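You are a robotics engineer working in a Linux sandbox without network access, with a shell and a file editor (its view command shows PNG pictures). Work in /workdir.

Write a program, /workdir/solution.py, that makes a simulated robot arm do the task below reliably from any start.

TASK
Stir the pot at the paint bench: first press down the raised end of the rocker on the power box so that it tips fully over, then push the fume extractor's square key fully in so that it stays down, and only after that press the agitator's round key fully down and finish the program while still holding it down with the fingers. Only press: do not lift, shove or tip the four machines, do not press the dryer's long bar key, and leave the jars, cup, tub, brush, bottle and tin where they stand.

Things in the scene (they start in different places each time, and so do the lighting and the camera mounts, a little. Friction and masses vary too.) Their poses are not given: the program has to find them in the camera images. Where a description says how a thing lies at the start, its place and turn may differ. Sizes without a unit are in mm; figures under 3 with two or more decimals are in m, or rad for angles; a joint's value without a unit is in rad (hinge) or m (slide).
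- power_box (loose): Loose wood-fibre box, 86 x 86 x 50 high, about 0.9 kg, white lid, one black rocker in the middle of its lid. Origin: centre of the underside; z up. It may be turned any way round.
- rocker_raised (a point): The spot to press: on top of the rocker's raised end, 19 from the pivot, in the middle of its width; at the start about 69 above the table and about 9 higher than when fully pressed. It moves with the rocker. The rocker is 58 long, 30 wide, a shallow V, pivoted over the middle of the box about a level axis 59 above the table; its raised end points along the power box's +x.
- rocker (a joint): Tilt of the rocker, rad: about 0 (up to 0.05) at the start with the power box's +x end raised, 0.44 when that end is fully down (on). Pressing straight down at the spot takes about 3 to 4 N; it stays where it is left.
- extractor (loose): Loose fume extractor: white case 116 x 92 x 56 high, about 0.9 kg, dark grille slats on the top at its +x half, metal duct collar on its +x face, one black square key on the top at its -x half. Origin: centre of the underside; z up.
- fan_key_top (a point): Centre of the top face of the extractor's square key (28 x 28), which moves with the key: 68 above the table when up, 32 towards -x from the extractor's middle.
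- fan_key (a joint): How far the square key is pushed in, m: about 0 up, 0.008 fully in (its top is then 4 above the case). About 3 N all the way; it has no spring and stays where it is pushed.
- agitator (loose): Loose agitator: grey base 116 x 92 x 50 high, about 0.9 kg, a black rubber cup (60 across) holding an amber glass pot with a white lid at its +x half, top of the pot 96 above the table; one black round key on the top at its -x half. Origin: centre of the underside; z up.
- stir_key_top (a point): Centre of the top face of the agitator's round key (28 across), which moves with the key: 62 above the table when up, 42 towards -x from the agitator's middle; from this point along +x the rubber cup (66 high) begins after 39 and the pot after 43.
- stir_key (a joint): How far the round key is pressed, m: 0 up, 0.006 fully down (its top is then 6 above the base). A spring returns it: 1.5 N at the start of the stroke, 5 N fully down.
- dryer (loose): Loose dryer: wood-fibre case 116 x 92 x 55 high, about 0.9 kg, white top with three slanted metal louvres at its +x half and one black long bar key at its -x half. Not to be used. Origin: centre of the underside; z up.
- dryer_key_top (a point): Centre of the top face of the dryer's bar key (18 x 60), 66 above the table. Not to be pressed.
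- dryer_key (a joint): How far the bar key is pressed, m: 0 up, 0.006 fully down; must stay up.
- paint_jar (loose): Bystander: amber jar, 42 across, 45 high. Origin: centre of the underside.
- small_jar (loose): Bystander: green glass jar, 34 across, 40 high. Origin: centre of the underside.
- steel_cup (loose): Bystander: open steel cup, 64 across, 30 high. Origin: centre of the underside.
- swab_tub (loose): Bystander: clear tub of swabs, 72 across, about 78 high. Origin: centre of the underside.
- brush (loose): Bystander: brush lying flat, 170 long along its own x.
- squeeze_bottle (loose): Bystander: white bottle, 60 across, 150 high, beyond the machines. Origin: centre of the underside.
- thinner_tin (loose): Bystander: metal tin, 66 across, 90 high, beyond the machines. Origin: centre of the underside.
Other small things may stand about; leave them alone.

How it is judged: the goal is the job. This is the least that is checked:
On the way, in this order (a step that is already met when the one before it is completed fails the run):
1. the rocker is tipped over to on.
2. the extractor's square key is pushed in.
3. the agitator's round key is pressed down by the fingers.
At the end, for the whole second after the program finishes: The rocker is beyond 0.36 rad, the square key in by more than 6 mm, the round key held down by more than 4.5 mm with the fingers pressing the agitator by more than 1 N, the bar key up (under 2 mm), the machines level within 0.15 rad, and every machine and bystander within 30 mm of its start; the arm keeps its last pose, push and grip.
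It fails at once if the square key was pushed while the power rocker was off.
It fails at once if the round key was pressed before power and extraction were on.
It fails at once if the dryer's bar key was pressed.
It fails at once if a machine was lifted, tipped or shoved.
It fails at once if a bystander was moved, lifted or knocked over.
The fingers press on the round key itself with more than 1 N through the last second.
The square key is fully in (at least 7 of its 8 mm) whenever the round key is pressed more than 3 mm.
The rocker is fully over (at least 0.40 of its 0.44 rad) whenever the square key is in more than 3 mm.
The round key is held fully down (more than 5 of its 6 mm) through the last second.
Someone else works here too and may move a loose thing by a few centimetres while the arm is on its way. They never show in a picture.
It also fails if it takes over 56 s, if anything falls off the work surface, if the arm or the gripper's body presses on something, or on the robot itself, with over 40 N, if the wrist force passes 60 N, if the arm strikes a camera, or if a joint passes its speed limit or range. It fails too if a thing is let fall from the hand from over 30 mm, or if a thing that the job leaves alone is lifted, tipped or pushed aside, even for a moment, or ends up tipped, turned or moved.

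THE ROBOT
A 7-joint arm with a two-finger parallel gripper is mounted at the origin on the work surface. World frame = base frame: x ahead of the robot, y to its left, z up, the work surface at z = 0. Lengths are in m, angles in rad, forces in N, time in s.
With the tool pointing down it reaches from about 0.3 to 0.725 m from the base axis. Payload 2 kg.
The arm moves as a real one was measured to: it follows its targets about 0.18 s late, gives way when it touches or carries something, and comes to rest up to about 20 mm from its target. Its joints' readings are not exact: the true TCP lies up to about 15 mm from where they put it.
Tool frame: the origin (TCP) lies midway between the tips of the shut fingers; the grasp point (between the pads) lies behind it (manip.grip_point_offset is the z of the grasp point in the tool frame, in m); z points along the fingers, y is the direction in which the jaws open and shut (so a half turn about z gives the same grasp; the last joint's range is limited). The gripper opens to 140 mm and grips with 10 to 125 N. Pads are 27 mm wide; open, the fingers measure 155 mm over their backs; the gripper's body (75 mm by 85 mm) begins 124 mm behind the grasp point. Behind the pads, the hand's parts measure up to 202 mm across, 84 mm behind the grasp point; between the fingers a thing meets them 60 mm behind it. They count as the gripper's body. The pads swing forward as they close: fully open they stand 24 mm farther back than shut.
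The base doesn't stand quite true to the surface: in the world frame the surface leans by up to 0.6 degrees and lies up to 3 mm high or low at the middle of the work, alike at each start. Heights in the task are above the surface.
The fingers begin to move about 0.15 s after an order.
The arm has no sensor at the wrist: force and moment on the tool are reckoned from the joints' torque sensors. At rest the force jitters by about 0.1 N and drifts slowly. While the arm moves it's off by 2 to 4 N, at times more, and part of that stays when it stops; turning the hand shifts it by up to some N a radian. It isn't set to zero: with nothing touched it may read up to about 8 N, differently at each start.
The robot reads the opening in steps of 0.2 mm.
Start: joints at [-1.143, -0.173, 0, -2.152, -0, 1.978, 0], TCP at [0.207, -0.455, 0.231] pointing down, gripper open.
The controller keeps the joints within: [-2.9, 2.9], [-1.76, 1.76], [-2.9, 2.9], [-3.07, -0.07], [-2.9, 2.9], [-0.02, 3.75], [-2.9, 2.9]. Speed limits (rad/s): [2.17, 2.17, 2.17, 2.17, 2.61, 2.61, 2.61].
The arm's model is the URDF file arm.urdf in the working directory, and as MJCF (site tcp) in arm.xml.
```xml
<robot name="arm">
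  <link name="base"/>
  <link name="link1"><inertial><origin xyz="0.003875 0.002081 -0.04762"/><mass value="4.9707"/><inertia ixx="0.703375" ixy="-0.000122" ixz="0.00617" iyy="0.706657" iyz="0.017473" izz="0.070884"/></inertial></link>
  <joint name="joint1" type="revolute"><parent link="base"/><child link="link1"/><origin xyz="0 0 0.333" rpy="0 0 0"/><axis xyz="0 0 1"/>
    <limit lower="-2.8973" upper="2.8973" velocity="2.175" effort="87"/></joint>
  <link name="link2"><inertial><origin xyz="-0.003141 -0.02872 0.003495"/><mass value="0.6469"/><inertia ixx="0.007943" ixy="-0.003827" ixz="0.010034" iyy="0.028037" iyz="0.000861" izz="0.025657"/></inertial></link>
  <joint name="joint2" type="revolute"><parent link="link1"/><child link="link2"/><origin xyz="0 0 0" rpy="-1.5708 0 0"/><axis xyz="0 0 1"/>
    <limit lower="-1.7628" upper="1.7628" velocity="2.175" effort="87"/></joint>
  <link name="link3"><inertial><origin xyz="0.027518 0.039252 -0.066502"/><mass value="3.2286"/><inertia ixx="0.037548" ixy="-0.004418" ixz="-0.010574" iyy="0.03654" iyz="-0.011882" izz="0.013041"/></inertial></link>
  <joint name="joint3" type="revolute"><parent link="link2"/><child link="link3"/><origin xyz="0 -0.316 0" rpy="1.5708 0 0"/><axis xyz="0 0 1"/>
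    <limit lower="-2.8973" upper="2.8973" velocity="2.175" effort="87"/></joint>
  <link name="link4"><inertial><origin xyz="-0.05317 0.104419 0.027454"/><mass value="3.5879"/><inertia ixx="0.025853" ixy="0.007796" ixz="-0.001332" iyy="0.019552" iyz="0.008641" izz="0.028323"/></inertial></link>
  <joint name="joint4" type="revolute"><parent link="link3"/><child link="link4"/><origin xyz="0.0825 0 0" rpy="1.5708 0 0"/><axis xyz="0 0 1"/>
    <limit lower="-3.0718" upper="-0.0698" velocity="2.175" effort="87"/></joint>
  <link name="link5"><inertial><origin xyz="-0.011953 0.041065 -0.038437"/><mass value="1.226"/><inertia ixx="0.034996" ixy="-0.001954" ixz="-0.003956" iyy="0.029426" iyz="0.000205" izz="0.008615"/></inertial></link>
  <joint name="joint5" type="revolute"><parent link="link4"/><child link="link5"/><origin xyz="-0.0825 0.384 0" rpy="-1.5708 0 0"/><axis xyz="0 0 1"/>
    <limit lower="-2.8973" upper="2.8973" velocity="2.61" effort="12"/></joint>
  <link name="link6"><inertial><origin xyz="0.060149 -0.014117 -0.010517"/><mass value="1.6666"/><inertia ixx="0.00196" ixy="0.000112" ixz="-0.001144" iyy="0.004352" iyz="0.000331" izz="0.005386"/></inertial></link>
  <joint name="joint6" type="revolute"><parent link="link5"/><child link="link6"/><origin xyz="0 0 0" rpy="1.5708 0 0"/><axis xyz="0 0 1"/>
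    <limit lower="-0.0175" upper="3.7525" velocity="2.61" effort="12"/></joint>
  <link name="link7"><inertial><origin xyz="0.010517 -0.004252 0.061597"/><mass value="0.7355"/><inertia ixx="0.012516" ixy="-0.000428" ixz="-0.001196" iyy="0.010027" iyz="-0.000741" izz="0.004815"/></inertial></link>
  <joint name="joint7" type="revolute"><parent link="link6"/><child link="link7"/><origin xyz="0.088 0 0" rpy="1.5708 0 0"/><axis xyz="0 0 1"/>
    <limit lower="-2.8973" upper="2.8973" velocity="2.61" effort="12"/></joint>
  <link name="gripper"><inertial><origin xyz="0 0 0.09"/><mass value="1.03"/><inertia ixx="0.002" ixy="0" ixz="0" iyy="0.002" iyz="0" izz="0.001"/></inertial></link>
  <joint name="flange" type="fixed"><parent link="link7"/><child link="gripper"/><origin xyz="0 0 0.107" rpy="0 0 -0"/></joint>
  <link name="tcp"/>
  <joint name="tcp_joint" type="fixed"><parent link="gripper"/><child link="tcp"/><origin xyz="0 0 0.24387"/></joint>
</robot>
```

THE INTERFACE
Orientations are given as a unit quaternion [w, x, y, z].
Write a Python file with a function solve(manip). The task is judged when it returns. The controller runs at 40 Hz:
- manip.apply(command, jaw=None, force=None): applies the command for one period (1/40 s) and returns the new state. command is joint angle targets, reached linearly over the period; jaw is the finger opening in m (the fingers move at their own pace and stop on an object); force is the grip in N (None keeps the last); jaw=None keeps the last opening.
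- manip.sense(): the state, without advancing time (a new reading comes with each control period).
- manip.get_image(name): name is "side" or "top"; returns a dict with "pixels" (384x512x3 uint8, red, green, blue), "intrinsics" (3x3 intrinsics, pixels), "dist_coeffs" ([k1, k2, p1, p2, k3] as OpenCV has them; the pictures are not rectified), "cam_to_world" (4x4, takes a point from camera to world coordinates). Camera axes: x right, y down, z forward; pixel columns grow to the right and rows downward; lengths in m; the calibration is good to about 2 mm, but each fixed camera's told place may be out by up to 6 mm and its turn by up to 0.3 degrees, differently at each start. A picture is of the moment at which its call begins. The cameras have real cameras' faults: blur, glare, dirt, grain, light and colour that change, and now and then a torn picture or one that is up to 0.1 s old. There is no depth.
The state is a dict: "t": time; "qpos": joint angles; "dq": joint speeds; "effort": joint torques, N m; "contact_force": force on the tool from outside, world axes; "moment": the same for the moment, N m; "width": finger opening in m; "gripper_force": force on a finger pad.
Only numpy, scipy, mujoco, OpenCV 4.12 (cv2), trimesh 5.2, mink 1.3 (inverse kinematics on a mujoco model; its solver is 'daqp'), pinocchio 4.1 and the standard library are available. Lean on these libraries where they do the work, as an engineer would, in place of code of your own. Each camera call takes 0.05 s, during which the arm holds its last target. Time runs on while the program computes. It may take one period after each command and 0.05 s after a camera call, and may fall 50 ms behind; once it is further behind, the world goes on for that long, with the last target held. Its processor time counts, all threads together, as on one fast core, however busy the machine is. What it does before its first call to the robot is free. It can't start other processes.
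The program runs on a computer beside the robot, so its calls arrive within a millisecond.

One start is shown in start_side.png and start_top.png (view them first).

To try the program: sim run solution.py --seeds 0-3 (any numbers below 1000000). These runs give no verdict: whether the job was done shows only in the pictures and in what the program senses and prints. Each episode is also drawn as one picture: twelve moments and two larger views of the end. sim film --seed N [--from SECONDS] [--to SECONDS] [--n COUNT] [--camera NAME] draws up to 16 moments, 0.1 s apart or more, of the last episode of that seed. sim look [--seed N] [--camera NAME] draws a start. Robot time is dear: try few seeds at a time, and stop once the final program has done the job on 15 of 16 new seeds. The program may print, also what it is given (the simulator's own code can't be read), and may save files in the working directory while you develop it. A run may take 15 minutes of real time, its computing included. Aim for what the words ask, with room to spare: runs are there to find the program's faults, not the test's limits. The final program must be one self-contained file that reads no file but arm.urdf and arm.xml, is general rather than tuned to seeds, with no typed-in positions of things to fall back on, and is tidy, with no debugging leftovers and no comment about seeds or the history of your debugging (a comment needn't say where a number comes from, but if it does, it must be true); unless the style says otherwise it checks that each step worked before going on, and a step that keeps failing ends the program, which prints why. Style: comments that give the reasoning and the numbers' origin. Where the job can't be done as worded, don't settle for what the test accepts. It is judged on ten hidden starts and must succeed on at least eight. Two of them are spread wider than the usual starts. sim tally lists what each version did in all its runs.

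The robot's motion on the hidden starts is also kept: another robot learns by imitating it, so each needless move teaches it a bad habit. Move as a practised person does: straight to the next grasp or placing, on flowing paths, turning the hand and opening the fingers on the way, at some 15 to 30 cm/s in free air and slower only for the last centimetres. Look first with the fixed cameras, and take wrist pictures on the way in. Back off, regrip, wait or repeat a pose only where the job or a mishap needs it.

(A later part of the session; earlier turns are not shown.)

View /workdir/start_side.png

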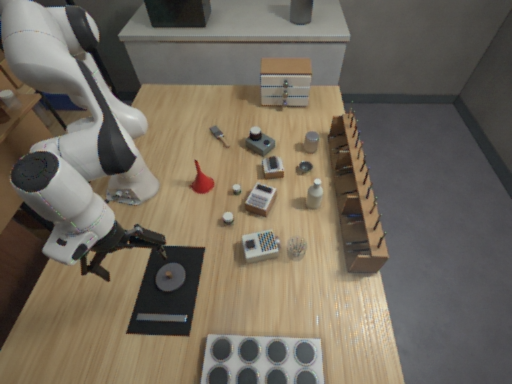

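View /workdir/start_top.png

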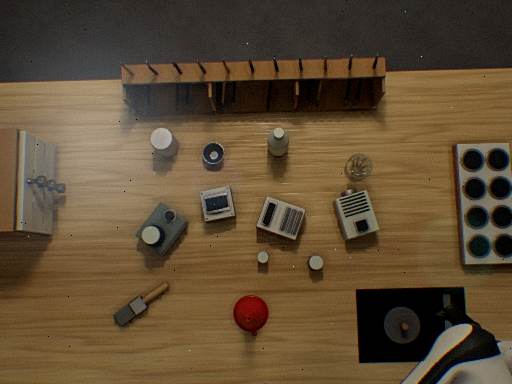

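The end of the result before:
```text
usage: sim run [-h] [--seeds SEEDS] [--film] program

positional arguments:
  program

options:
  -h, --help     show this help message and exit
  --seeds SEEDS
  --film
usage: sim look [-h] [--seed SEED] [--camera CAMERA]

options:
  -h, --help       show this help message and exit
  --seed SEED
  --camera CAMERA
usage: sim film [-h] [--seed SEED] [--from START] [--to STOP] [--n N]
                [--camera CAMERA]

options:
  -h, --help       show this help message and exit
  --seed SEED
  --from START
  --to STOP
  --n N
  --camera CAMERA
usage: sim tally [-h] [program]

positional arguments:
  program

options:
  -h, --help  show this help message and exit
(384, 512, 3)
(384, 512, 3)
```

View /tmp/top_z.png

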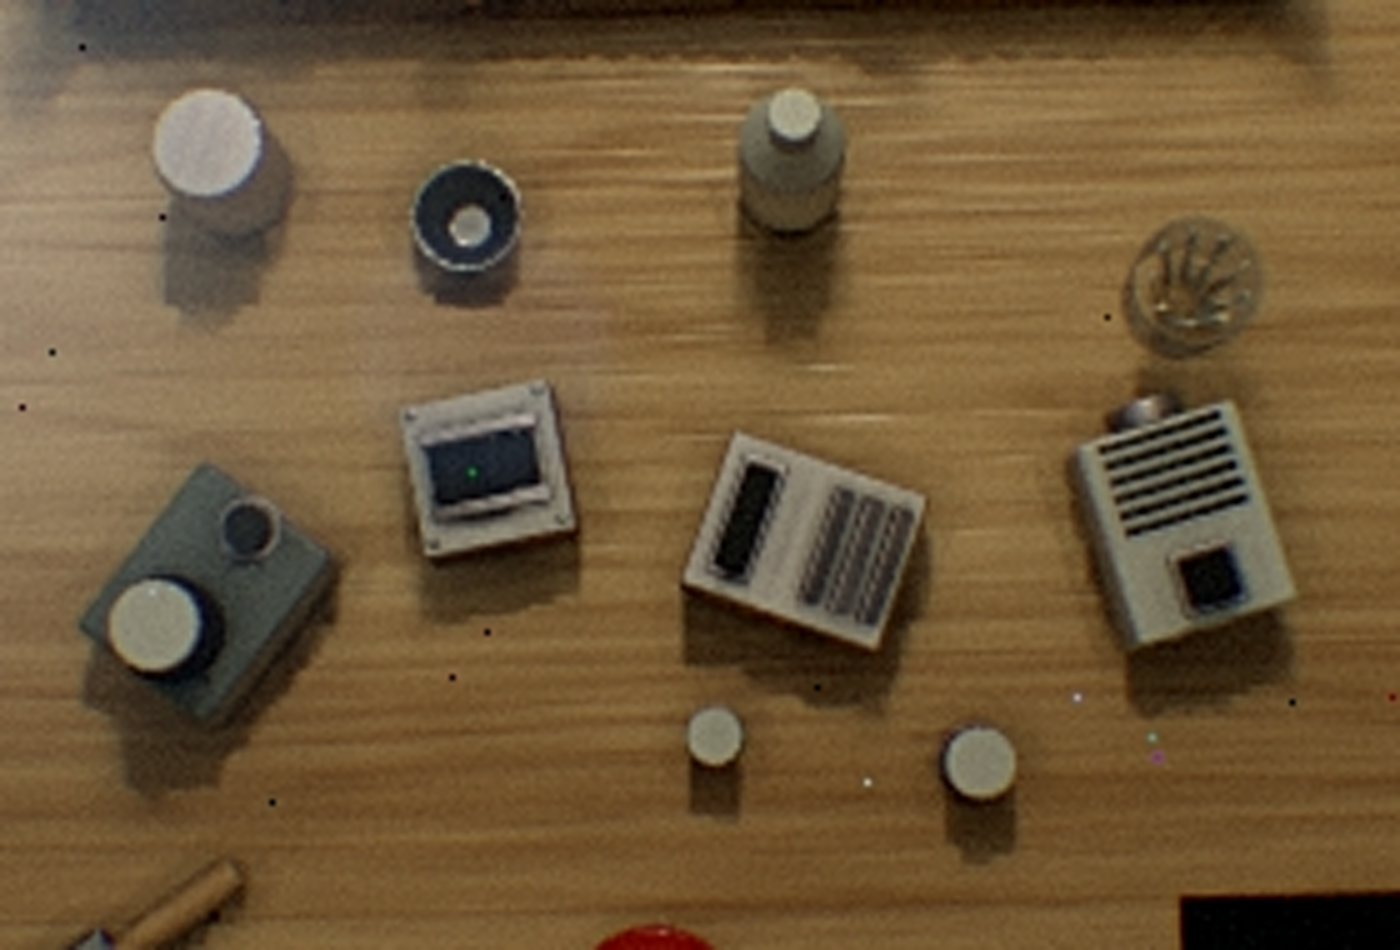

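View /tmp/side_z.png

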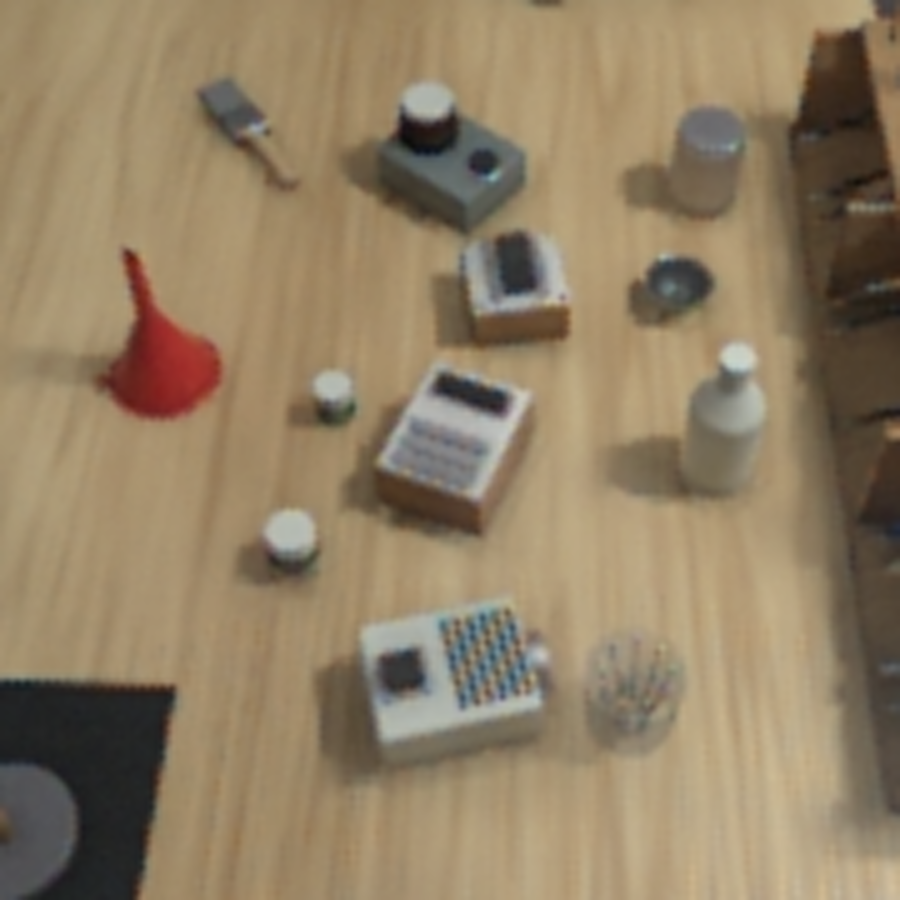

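```bash
cd /workdir; mkdir -p dev data; cat > dev/grab.py <<'E'
import numpy as np, pickle, time, os
def solve(manip):
    print([a for a in dir(manip) if not a.startswith('_')], manip.grip_point_offset)
    s=manip.sense(); print(s)
    out=[]
    for k in range(4):
        for n in ('top','side'):
            im=manip.get_image(n); im['name']=n; im['t']=manip.sense()['t']; out.append(im)
    for im in out[:2]: print({k:v for k,v in im.items() if k!='pixels'})
    i=len([f for f in os.listdir('/workdir/data') if f.startswith('grab')])
    pickle.dump(out,open(f'/workdir/data/grab{i}_{os.getpid()}.pkl','wb'))
E
time sim run dev/grab.py --seeds 0-1; time sim look --seed 2; ls pics data; sim tally
```

```text
seed 0: ran (1.7 s)
  peaks (forces smoothed over 0.04 s; joint_speed as a share of its limit): {'wrist_N': 0.07, 'joint_speed': 0.0}
  printed:
    ['Unreachable', 'apply', 'get_image', 'grip_point_offset', 'sense'] -0.0188
    {'t': 0.0, 'qpos': array([-1.14302127e+00, -1.72526088e-01,  5.92749414e-05, -2.15334058e+00,
           -1.30543768e-07,  1.97824800e+00,  4.01587781e-05]), 'dq': array([-7.85703644e-04,  1.35576272e-04, -7.71774262e-04,  3.75549606e-04,
            3.82010927e-04,  7.47287725e-04, -9.59290679e-05]), 'effort': array([ -1.69319094, -27.59888543,  -1.80507518,  25.92979146,
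             0.21293962,   3.17003382,   0.16640099]), 'contact_force': array([ 2.10734063,  1.91764353, -3.07600845]), 'moment': array([ 0.28688106, -0.2088056 ,  0.06449714]), 'gripper_force': 0.0, 'width': 0.139995}
    {'intrinsics': array([[486.72      ,   0.        , 260.40666667],
           [  0.        , 486.72      , 207.5       ],
           [  0.        ,   0.        ,   1.        ]]), 'dist_coeffs': array([-0.0055,  0.    ,  0.    ,  0.    ,  0.    ]), 'cam_to_world': array([[-0.00735817, -0.99447357,  0.10472905,  0.40024079],
           [-0.99997187,  0.0071655 , -0.0022158 , -0.0201739 ],
           [ 0.00145312, -0.10474241, -0.99449832,  1.38435256],
           [ 0.        ,  0.        ,  0.        ,  1.        ]]), 'name': 'top', 't': 0.05}
    {'intrinsics': array([[281.73333333,   0.        , 262.73733333],
           [  0.        , 281.73333333, 185.80933333],
           [  0.        ,   0.        ,   1.        ]]), 'dist_coeffs': array([0., 0., 0., 0., 0.]), 'cam_to_world': array([[ 0.99813656,  0.05424881, -0.02793698,  0.57068089],
           [ 0.05944827, -0.76129236,  0.64567782, -0.75480101],
           [ 0.01375904, -0.64613544, -0.76309873,  0.93764104],
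           [ 0.        ,  0.        ,  0.        ,  1.        ]]), 'name': 'side', 't': 0.1}
seed 1: ran (1.7 s)
  peaks (forces smoothed over 0.04 s; joint_speed as a share of its limit): {'wrist_N': 0.07, 'joint_speed': 0.0}
  printed:
    ['Unreachable', 'apply', 'get_image', 'grip_point_offset', 'sense'] -0.0188
    {'t': 0.0, 'qpos': array([-1.14299559e+00, -1.72502555e-01,  2.34637881e-05, -2.15336614e+00,
            7.12335810e-06,  1.97831592e+00, -1.05969407e-05]), 'dq': array([-0.00068458,  0.00039239,  0.00054758,  0.00097379,  0.00046882,
            0.00022238,  0.00010219]), 'effort': array([ 6.42895124e-01, -2.67498261e+01,  5.69108366e-01,  2.40605402e+01,
            8.04564583e-01,  2.40114270e+00,  2.62676002e-02]), 'contact_force': array([-0.30363314, -3.34870663, -0.83421663]), 'moment': array([-0.01603099,  0.00346904, -0.0624071 ]), 'gripper_force': 0.0, 'width': 0.139995}
    {'intrinsics': array([[486.72      ,   0.        , 260.40666667],
           [  0.        , 486.72      , 207.5       ],
           [  0.        ,   0.        ,   1.        ]]), 'dist_coeffs': array([-0.0055,  0.    ,  0.    ,  0.    ,  0.    ]), 'cam_to_world': array([[-2.00641446e-02, -9.93412173e-01,  1.12825903e-01,
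             3.82554739e-01],
           [-9.99792194e-01,  2.03427848e-02,  1.31880067e-03,
            -9.60119112e-03],
           [-3.60530570e-03, -1.12775996e-01, -9.93613897e-01,
             1.40526092e+00],
           [ 0.00000000e+00,  0.00000000e+00,  0.00000000e+00,
             1.00000000e+00]]), 'name': 'top', 't': 0.05}
    {'intrinsics': array([[281.73333333,   0.        , 262.73733333],
           [  0.        , 281.73333333, 185.80933333],
           [  0.        ,   0.        ,   1.        ]]), 'dist_coeffs': array([0., 0., 0., 0., 0.]), 'cam_to_world': array([[ 0.99942054,  0.01866098, -0.02846675,  0.57012391],
           [ 0.03252862, -0.76991072,  0.63732203, -0.74047199],
           [-0.0100238 , -0.63787871, -0.7700716 ,  0.95205503],
           [ 0.        ,  0.        ,  0.        ,  1.        ]]), 'name': 'side', 't': 0.1}
2 run
picture: /workdir/pics/look_1.png
data:
grab0_986.pkl
grab1_987.pkl

pics:
look_1.png
version 1, dev/grab.py: 2 runs, on seeds 0-1; peak wrist force 0 N, highest fall 0 mm, largest shift of a thing to be left alone 0 mm
The program as it stands hasn't run.

real	0m15.138s
user	0m0.043s
sys	0m0.031s

real	0m6.442s
user	0m0.074s
sys	0m0.017s
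```

```bash
cd /workdir; for s in 3 4 5 6 7 8 9; do sim look --seed $s; done; python -c "
import cv2;print(cv2.imread('pics/look_1.png').shape)"
```

View /workdir/pics/look_1.png

```text
picture: /workdir/pics/look_2.png
picture: /workdir/pics/look_3.png
picture: /workdir/pics/look_4.png
picture: /workdir/pics/look_5.png
picture: /workdir/pics/look_6.png
picture: /workdir/pics/look_7.png
picture: /workdir/pics/look_8.png
(384, 512, 3)
```

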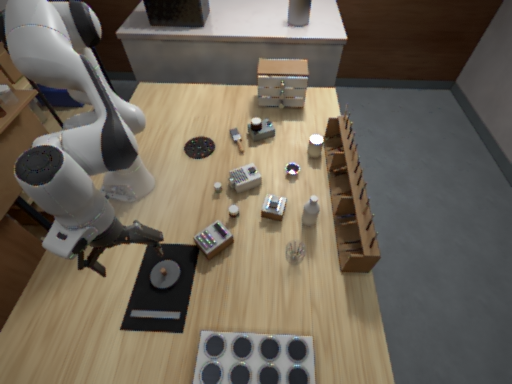

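```bash
cd /workdir; for s in 2 3 4 5 6 7 8 9; do sim look --seed $s --camera top; done; python -c "
import cv2,numpy as np
t=[cv2.resize(cv2.imread(f'pics/look_{i}.png')[90:330,90:430],None,fx=1.5,fy=1.5,interpolation=cv2.INTER_CUBIC) for i in range(9,17)]
cv2.imwrite('/tmp/a.png',np.vstack([np.hstack(t[i:i+4]) for i in (0,4)]))
t=[cv2.resize(cv2.imread(f'pics/look_{i}.png')[100:290,160:360],None,fx=2.5,fy=2.5,interpolation=cv2.INTER_CUBIC) for i in range(1,9)]
cv2.imwrite('/tmp/b.png',np.vstack([np.hstack(t[i:i+4]) for i in (0,4)]))
"
```

View /tmp/a.png

View /tmp/b.png

```text
picture: /workdir/pics/look_9.png
picture: /workdir/pics/look_10.png
picture: /workdir/pics/look_11.png
picture: /workdir/pics/look_12.png
picture: /workdir/pics/look_13.png
picture: /workdir/pics/look_14.png
picture: /workdir/pics/look_15.png
picture: /workdir/pics/look_16.png
```

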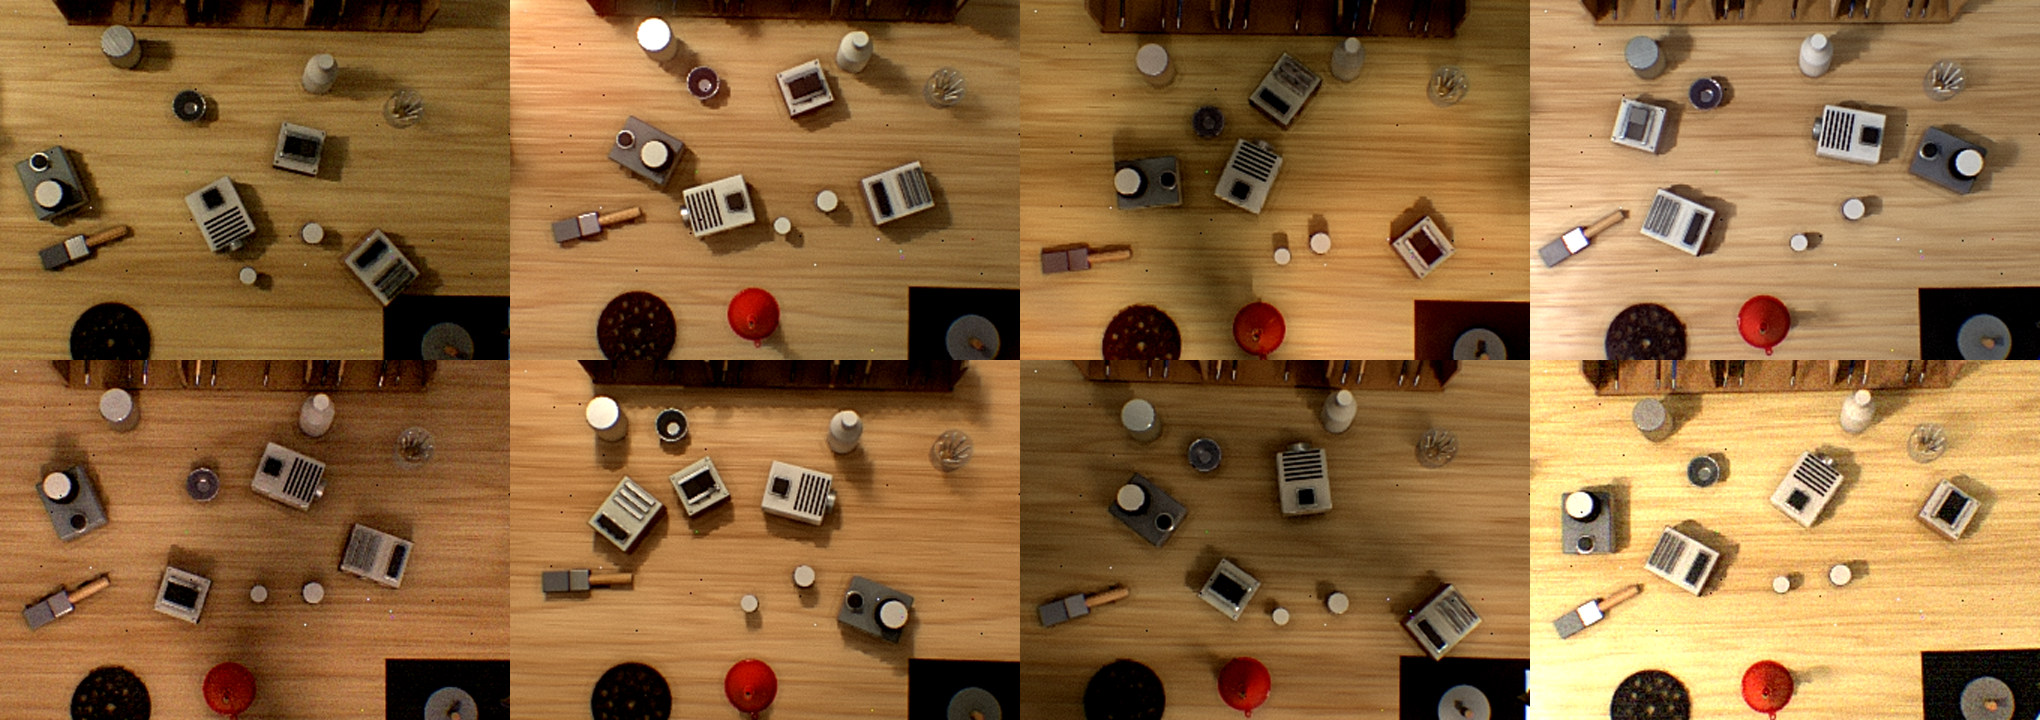

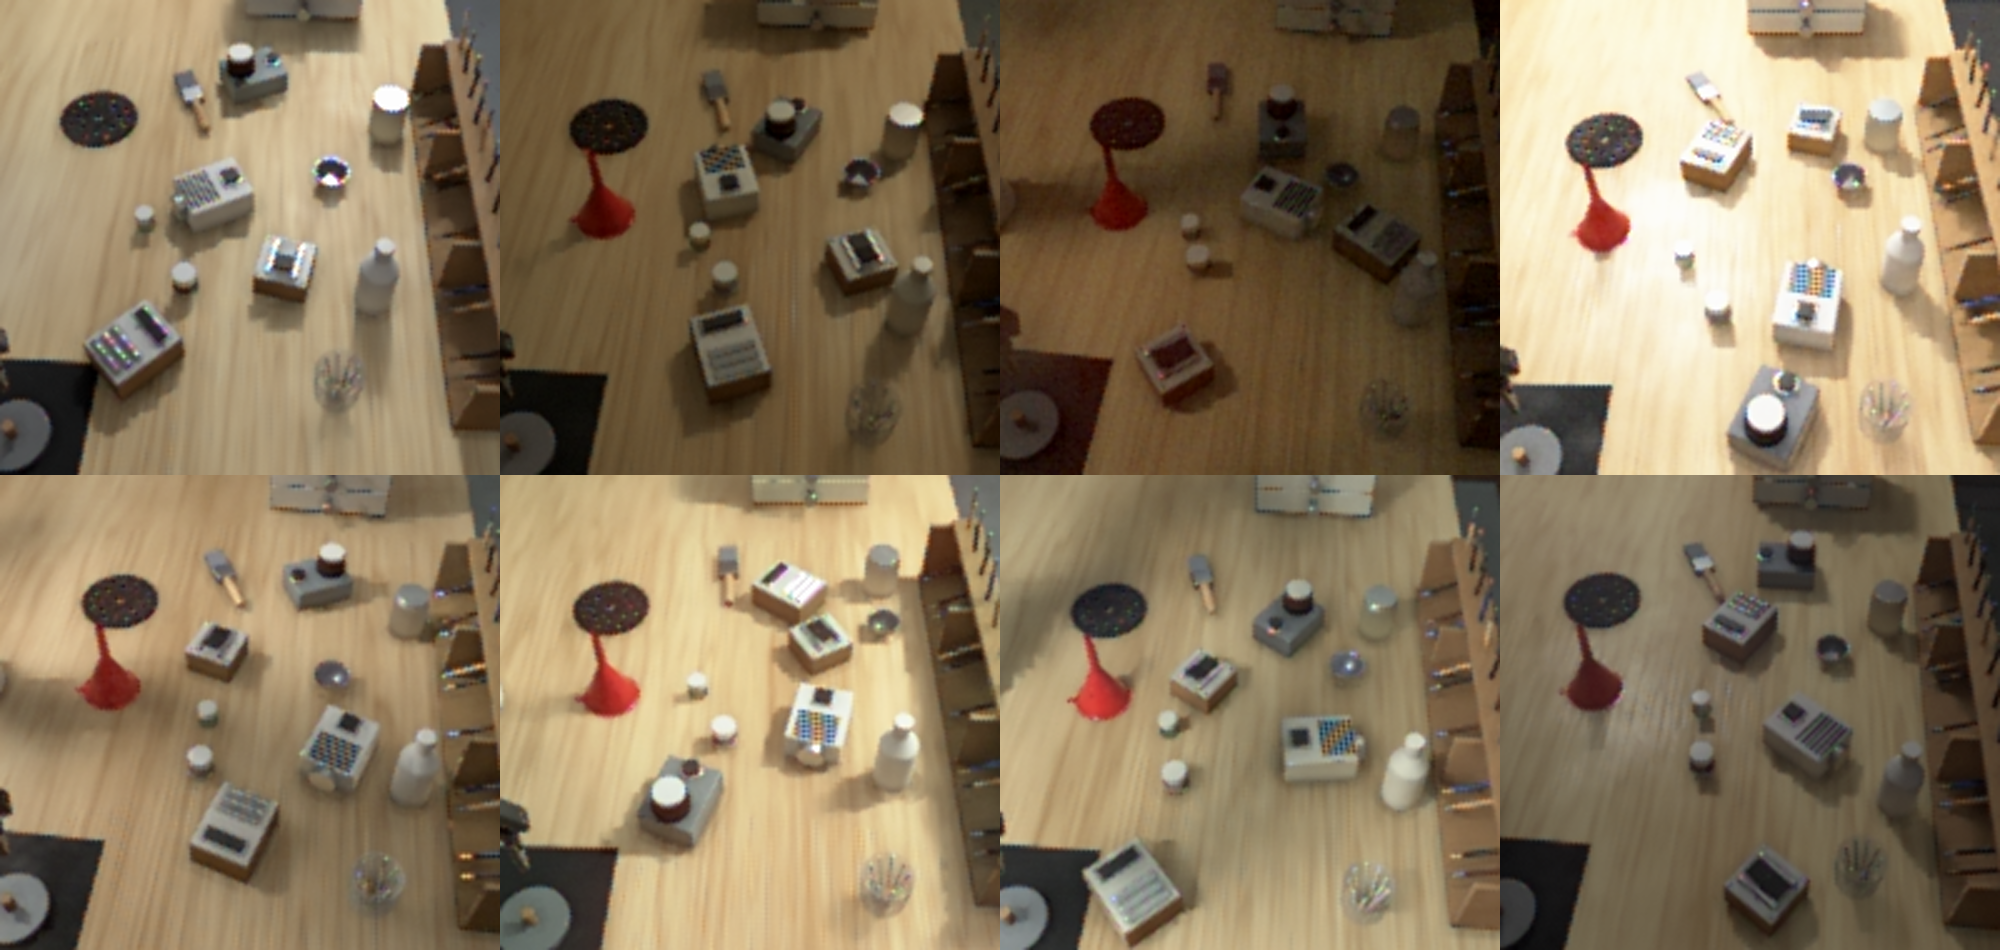

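```bash
cd /workdir; rm data/*; cat > dev/grab.py <<'E'
import numpy as np, pickle, time, os
def solve(manip):
    out=[]
    for k in range(5):
        for n in ('top','side'):
            im=manip.get_image(n); im['name']=n; im['t']=manip.sense()['t']; out.append(im)
    f=f'/workdir/data/g_{int(time.time()*1000)}_{os.getpid()}.pkl'
    pickle.dump(out,open(f,'wb')); print(f)
E
cat > dev/rename.py <<'E'
import sys,re,os
txt=sys.stdin.read(); seed=None
for l in txt.splitlines():
    m=re.match(r'seed (\d+)',l)
    if m: seed=m.group(1)
    m=re.search(r'(/workdir/data/(\w)_\S+\.pkl)',l)
    if m: os.rename(m.group(1),f'/workdir/data/{m.group(2)}{seed}.pkl')
    else: print(l)
E
sim run dev/grab.py --seeds 0-11 | python dev/rename.py | tail -3; ls data pics
```

```text
  peaks (forces smoothed over 0.04 s; joint_speed as a share of its limit): {'wrist_N': 0.07, 'joint_speed': 0.0}
  printed:
12 run
data:
g0.pkl
g1.pkl
g10.pkl
g11.pkl
g2.pkl
g3.pkl
g4.pkl
g5.pkl
g6.pkl
g7.pkl
g8.pkl
g9.pkl

pics:
look_1.png
look_10.png
look_11.png
look_12.png
look_13.png
look_14.png
look_15.png
look_16.png
look_2.png
look_3.png
look_4.png
look_5.png
look_6.png
look_7.png
look_8.png
look_9.png
```

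```bash
cd /workdir; cat > dev/c.py <<'E'
import numpy as np, cv2, pickle, glob
def load(s,p='g'): return pickle.load(open(f'/workdir/data/{p}{s}.pkl','rb'))
def avg(d,n):
    L=[i for i in d if i['name']==n]; o=dict(L[0]); o['pixels']=np.mean([i['pixels'] for i in L],0).astype(np.float32); return o
def proj(im,P):
    T=im['cam_to_world'];K=im['intrinsics'];c=(P-T[:3,3])@T[:3,:3];u=c[...,:2]/c[...,2:]
    u=u*(1+im['dist_coeffs'][0]*(u**2).sum(-1,keepdims=True))
    return u*[K[0,0],K[1,1]]+K[:2,2]
def rect(im,x,y,a,z,hx,hy,res):
    u,v=np.meshgrid(np.arange(-hx,hx+1e-9,res),np.arange(hy,-hy-1e-9,-res))
    P=np.stack([x+u*np.cos(a)-v*np.sin(a),y+u*np.sin(a)+v*np.cos(a),0*u+z],-1)
    p=proj(im,P).astype(np.float32)
    return cv2.remap(im['pixels'],p[...,0],p[...,1],cv2.INTER_CUBIC)
E
cat > dev/v1.py <<'E'
from c import *
R=[]
for s in range(12):
    im=avg(load(s),'top'); r=rect(im,.52,0,-np.pi/2,.055,.48,.28,.002)
    R.append(np.clip(r*150/np.median(r[...,0]),0,255))
cv2.imwrite('/tmp/a.png',np.vstack([np.hstack(R[i:i+4]) for i in (0,4,8)])[...,::-1])
d=load(4)
for n in('top','side'):
  print([ (np.abs(a['pixels'].astype(float)-avg(d,n)['pixels']).mean().round(1),a['pixels'].mean().round(1)) for a in d if a['name']==n])
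E
python dev/v1.py
```

View /tmp/a.png

```text
[(np.float64(4.5), np.float64(73.9)), (np.float64(4.4), np.float64(75.7)), (np.float64(4.0), np.float64(74.2)), (np.float64(4.4), np.float64(74.9)), (np.float64(4.6), np.float64(72.3))]
[(np.float64(9.8), np.float64(49.3)), (np.float64(1.9), np.float64(40.5)), (np.float64(9.7), np.float64(29.9)), (np.float64(3.3), np.float64(42.6)), (np.float64(4.0), np.float64(35.7))]
[ WARN:0@0.622] global loadsave.cpp:1063 imwrite_ Unsupported depth image for selected encoder is fallbacked to CV_8U.
```

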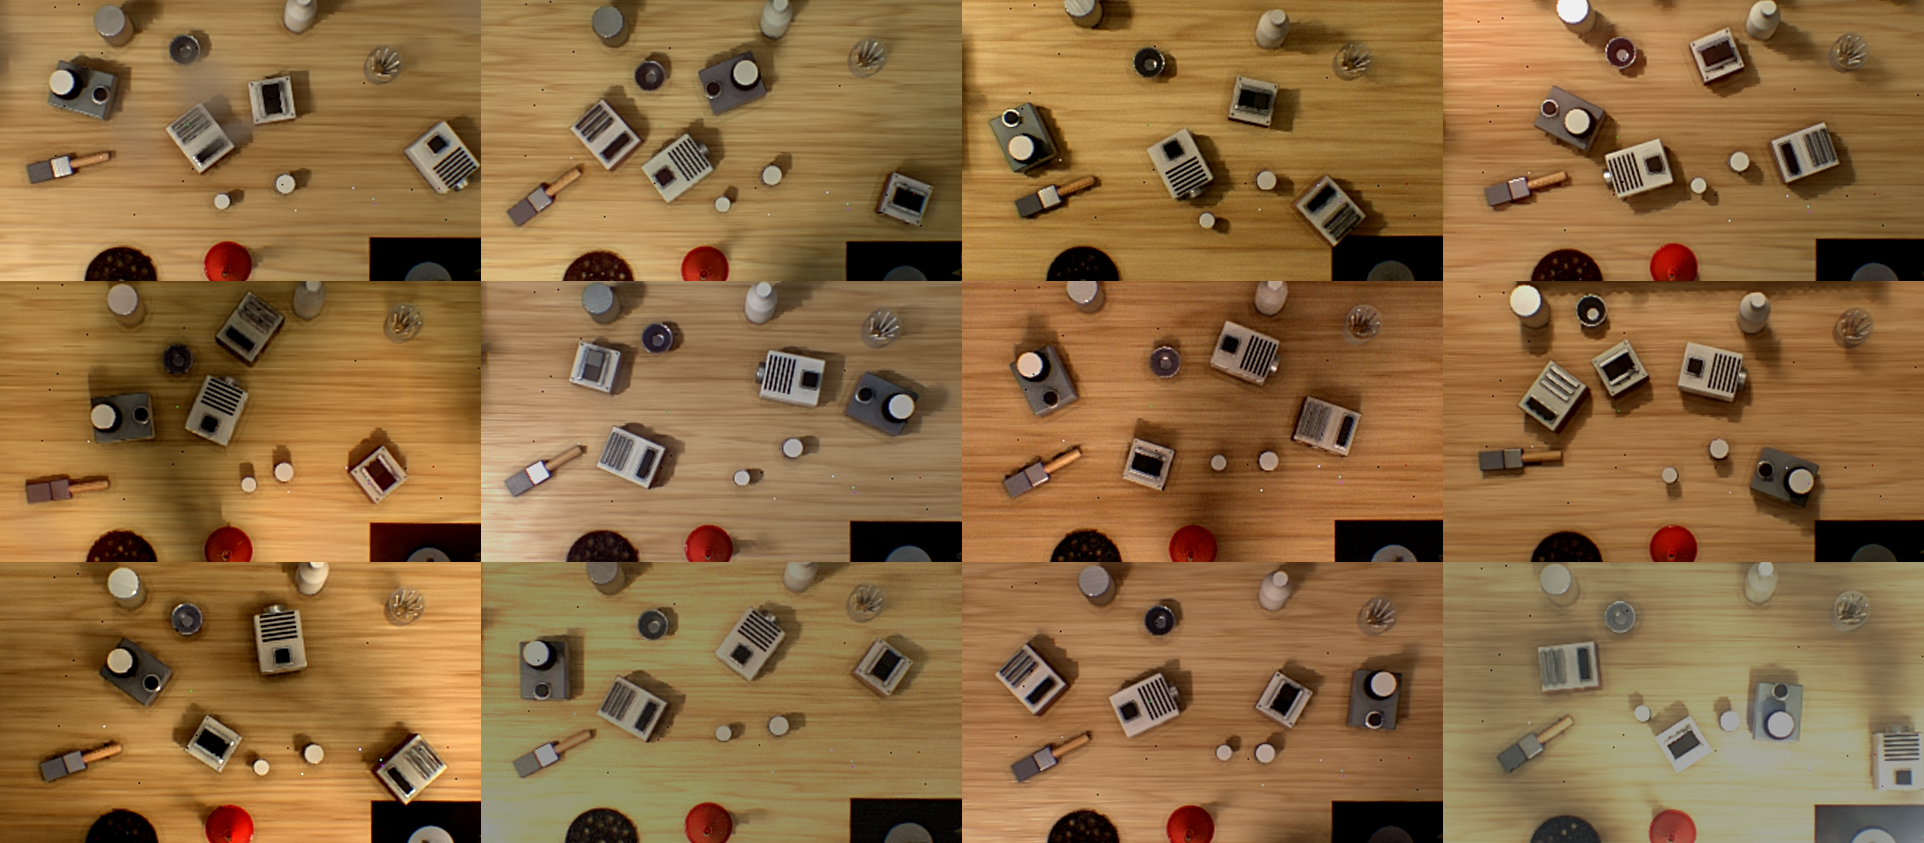

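```bash
cd /workdir; cat > dev/v2.py <<'E'
from c import *
import time
RES=.003
def tmpl(kind,a):
    n=27; S=3
    g=(np.arange((2*n+1)*S)-((2*n+1)*S-1)/2)*RES/S*1000
    X,Y=np.meshgrid(g,g,indexing='ij')
    u=X*np.cos(a)+Y*np.sin(a); v=-X*np.sin(a)+Y*np.cos(a)
    box=lambda x,y,hx,hy:(abs(u-x)<hx)&(abs(v-y)<hy)
    disc=lambda x,r:(u-x)**2+v*v<r*r
    t=np.zeros(u.shape+(2,),np.float32); t[...]=(.65,1)
    if kind=='p':
        t[box(0,0,43,43)]=(.8,0); t[box(0,0,29,15)]=(.1,0); m=box(0,0,50,50)
    else:
        m=box(0,0,65,53)
        t[box(0,0,58,46)]=(.8,0)
        if kind=='e':
            t[box(-32,0,14,14)]=(.1,0); t[box(27,0,25,36)]=(.4,0)
        if kind=='d':
            t[box(-36,0,9,30)]=(.1,0); t[box(24,0,25,36)]=(.55,0)
        if kind=='a':
            t[box(0,0,58,46)]=(.35,0);t[disc(-42,14)]=(.1,0);t[disc(27,30)]=(.1,0);t[disc(27,22)]=(.9,0)
    f=lambda z:cv2.resize(z.astype(np.float32),(2*n+1,)*2,interpolation=cv2.INTER_AREA)
    return f(t),f(m)
A=np.radians(np.arange(0,360,10))
T={k:[tmpl(k,a) for a in A] for k in 'peda'}
out={}
for s in range(12):
    im=avg(load(s),'top')
    xs=np.arange(.2,.84,RES);ys=np.arange(-.6,.6,RES)
    X,Y=np.meshgrid(xs,ys,indexing='ij'); p=proj(im,np.stack([X,Y,0*X+.057],-1)).astype(np.float32)
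    r=cv2.remap(im['pixels'],p[...,0],p[...,1],cv2.INTER_LINEAR)
    g=r.mean(2); c=(r[...,0]-r[...,2])/(g+20); g=g/np.median(g)*.65; c=c/np.median(c)
    res={}
    for k in 'peda':
        best=(-9,)
        for a,(t,m) in zip(A,T[k]):
            sc=cv2.matchTemplate(g,t[...,0],cv2.TM_CCOEFF_NORMED,mask=m)+.6*cv2.matchTemplate(c,t[...,1],cv2.TM_CCOEFF_NORMED,mask=m)
            sc=np.nan_to_num(sc,nan=-9,posinf=-9)
            i,j=np.unravel_index(sc.argmax(),sc.shape)
            if sc[i,j]>best[0]:best=(sc[i,j],xs[i+27],ys[j+27],a)
        res[k]=best
    print(s,{k:np.round(v,2).tolist() for k,v in res.items()})
    out[s]=res
pickle.dump(out,open('/tmp/coarse.pkl','wb'))
for k in 'pea':
  R=[]
  for s in range(12):
    d=load(s);_,x,y,a=out[s][k]
    r=rect(avg(d,'top'),x,y,a,.057,.075,.06,.0005);r=r*230/np.percentile(r,99)
    q=rect(avg(d,'side'),x,y,a,.057,.075,.06,.0005);q=q*230/np.percentile(q,99)
    R.append(np.vstack([r,q]))
  cv2.imwrite(f'/tmp/{k}.png',np.clip(np.vstack([np.hstack(R[i:i+6]) for i in (0,6)])[...,::-1],0,255).astype(np.uint8))
E
python dev/v2.py
```

View /tmp/p.png

View /tmp/e.png

View /tmp/a.png

```text
0 {'p': [1.28, 0.6, -0.06, 0.17], 'e': [0.97, 0.49, -0.41, 3.84], 'd': [1.12, 0.53, 0.08, 0.7], 'a': [0.86, 0.63, 0.33, 1.22]}
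1 {'p': [1.26, 0.4, -0.37, 1.22], 'e': [1.07, 0.46, 0.09, 5.41], 'd': [1.1, 0.54, 0.23, 0.7], 'a': [0.99, 0.64, -0.02, 5.24]}
2 {'p': [1.22, 0.6, -0.1, 1.4], 'e': [1.15, 0.47, 0.05, 3.67], 'd': [0.93, 0.38, -0.26, 3.84], 'a': [0.78, 0.53, 0.37, 3.49]}
3 {'p': [1.06, 0.69, -0.07, 1.92], 'e': [0.97, 0.46, 0.09, 1.92], 'd': [1.09, 0.5, -0.25, 5.06], 'a': [0.86, 0.57, 0.23, 4.19]}
4 {'p': [1.06, 0.41, -0.28, 0.7], 'e': [1.15, 0.54, 0.05, 5.93], 'd': [1.13, 0.71, -0.02, 5.59], 'a': [1.03, 0.53, 0.24, 1.57]}
5 {'p': [1.06, 0.63, 0.25, 2.79], 'e': [1.09, 0.61, -0.14, 1.4], 'd': [1.16, 0.45, 0.18, 1.22], 'a': [0.93, 0.56, -0.33, 4.36]}
6 {'p': [1.32, 0.43, 0.11, 1.22], 'e': [1.21, 0.66, -0.08, 4.36], 'd': [1.13, 0.51, -0.25, 1.22], 'a': [0.88, 0.61, 0.33, 0.52]}
7 {'p': [1.23, 0.63, 0.13, 5.24], 'e': [1.08, 0.62, -0.05, 4.54], 'd': [0.94, 0.57, 0.26, 5.59], 'a': [1.04, 0.41, -0.21, 4.36]}
8 {'p': [1.33, 0.44, 0.05, 1.05], 'e': [1.12, 0.64, -0.08, 0.17], 'd': [1.03, 0.39, -0.34, 5.41], 'a': [1.04, 0.59, 0.22, 1.05]}
9 {'p': [1.2, 0.59, -0.32, 2.44], 'e': [1.13, 0.64, -0.06, 5.59], 'd': [1.21, 0.51, 0.18, 1.05], 'a': [0.84, 0.59, 0.36, 0.17]}
10 {'p': [1.31, 0.52, -0.16, 2.62], 'e': [1.08, 0.52, 0.12, 5.06], 'd': [1.04, 0.57, 0.35, 0.7], 'a': [0.87, 0.53, -0.35, 5.93]}
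11 {'p': [1.37, 0.44, 0.0, 2.09], 'e': [1.02, 0.4, -0.43, 0.0], 'd': [1.16, 0.59, 0.23, 1.75], 'a': [0.98, 0.5, -0.19, 3.14]}
```

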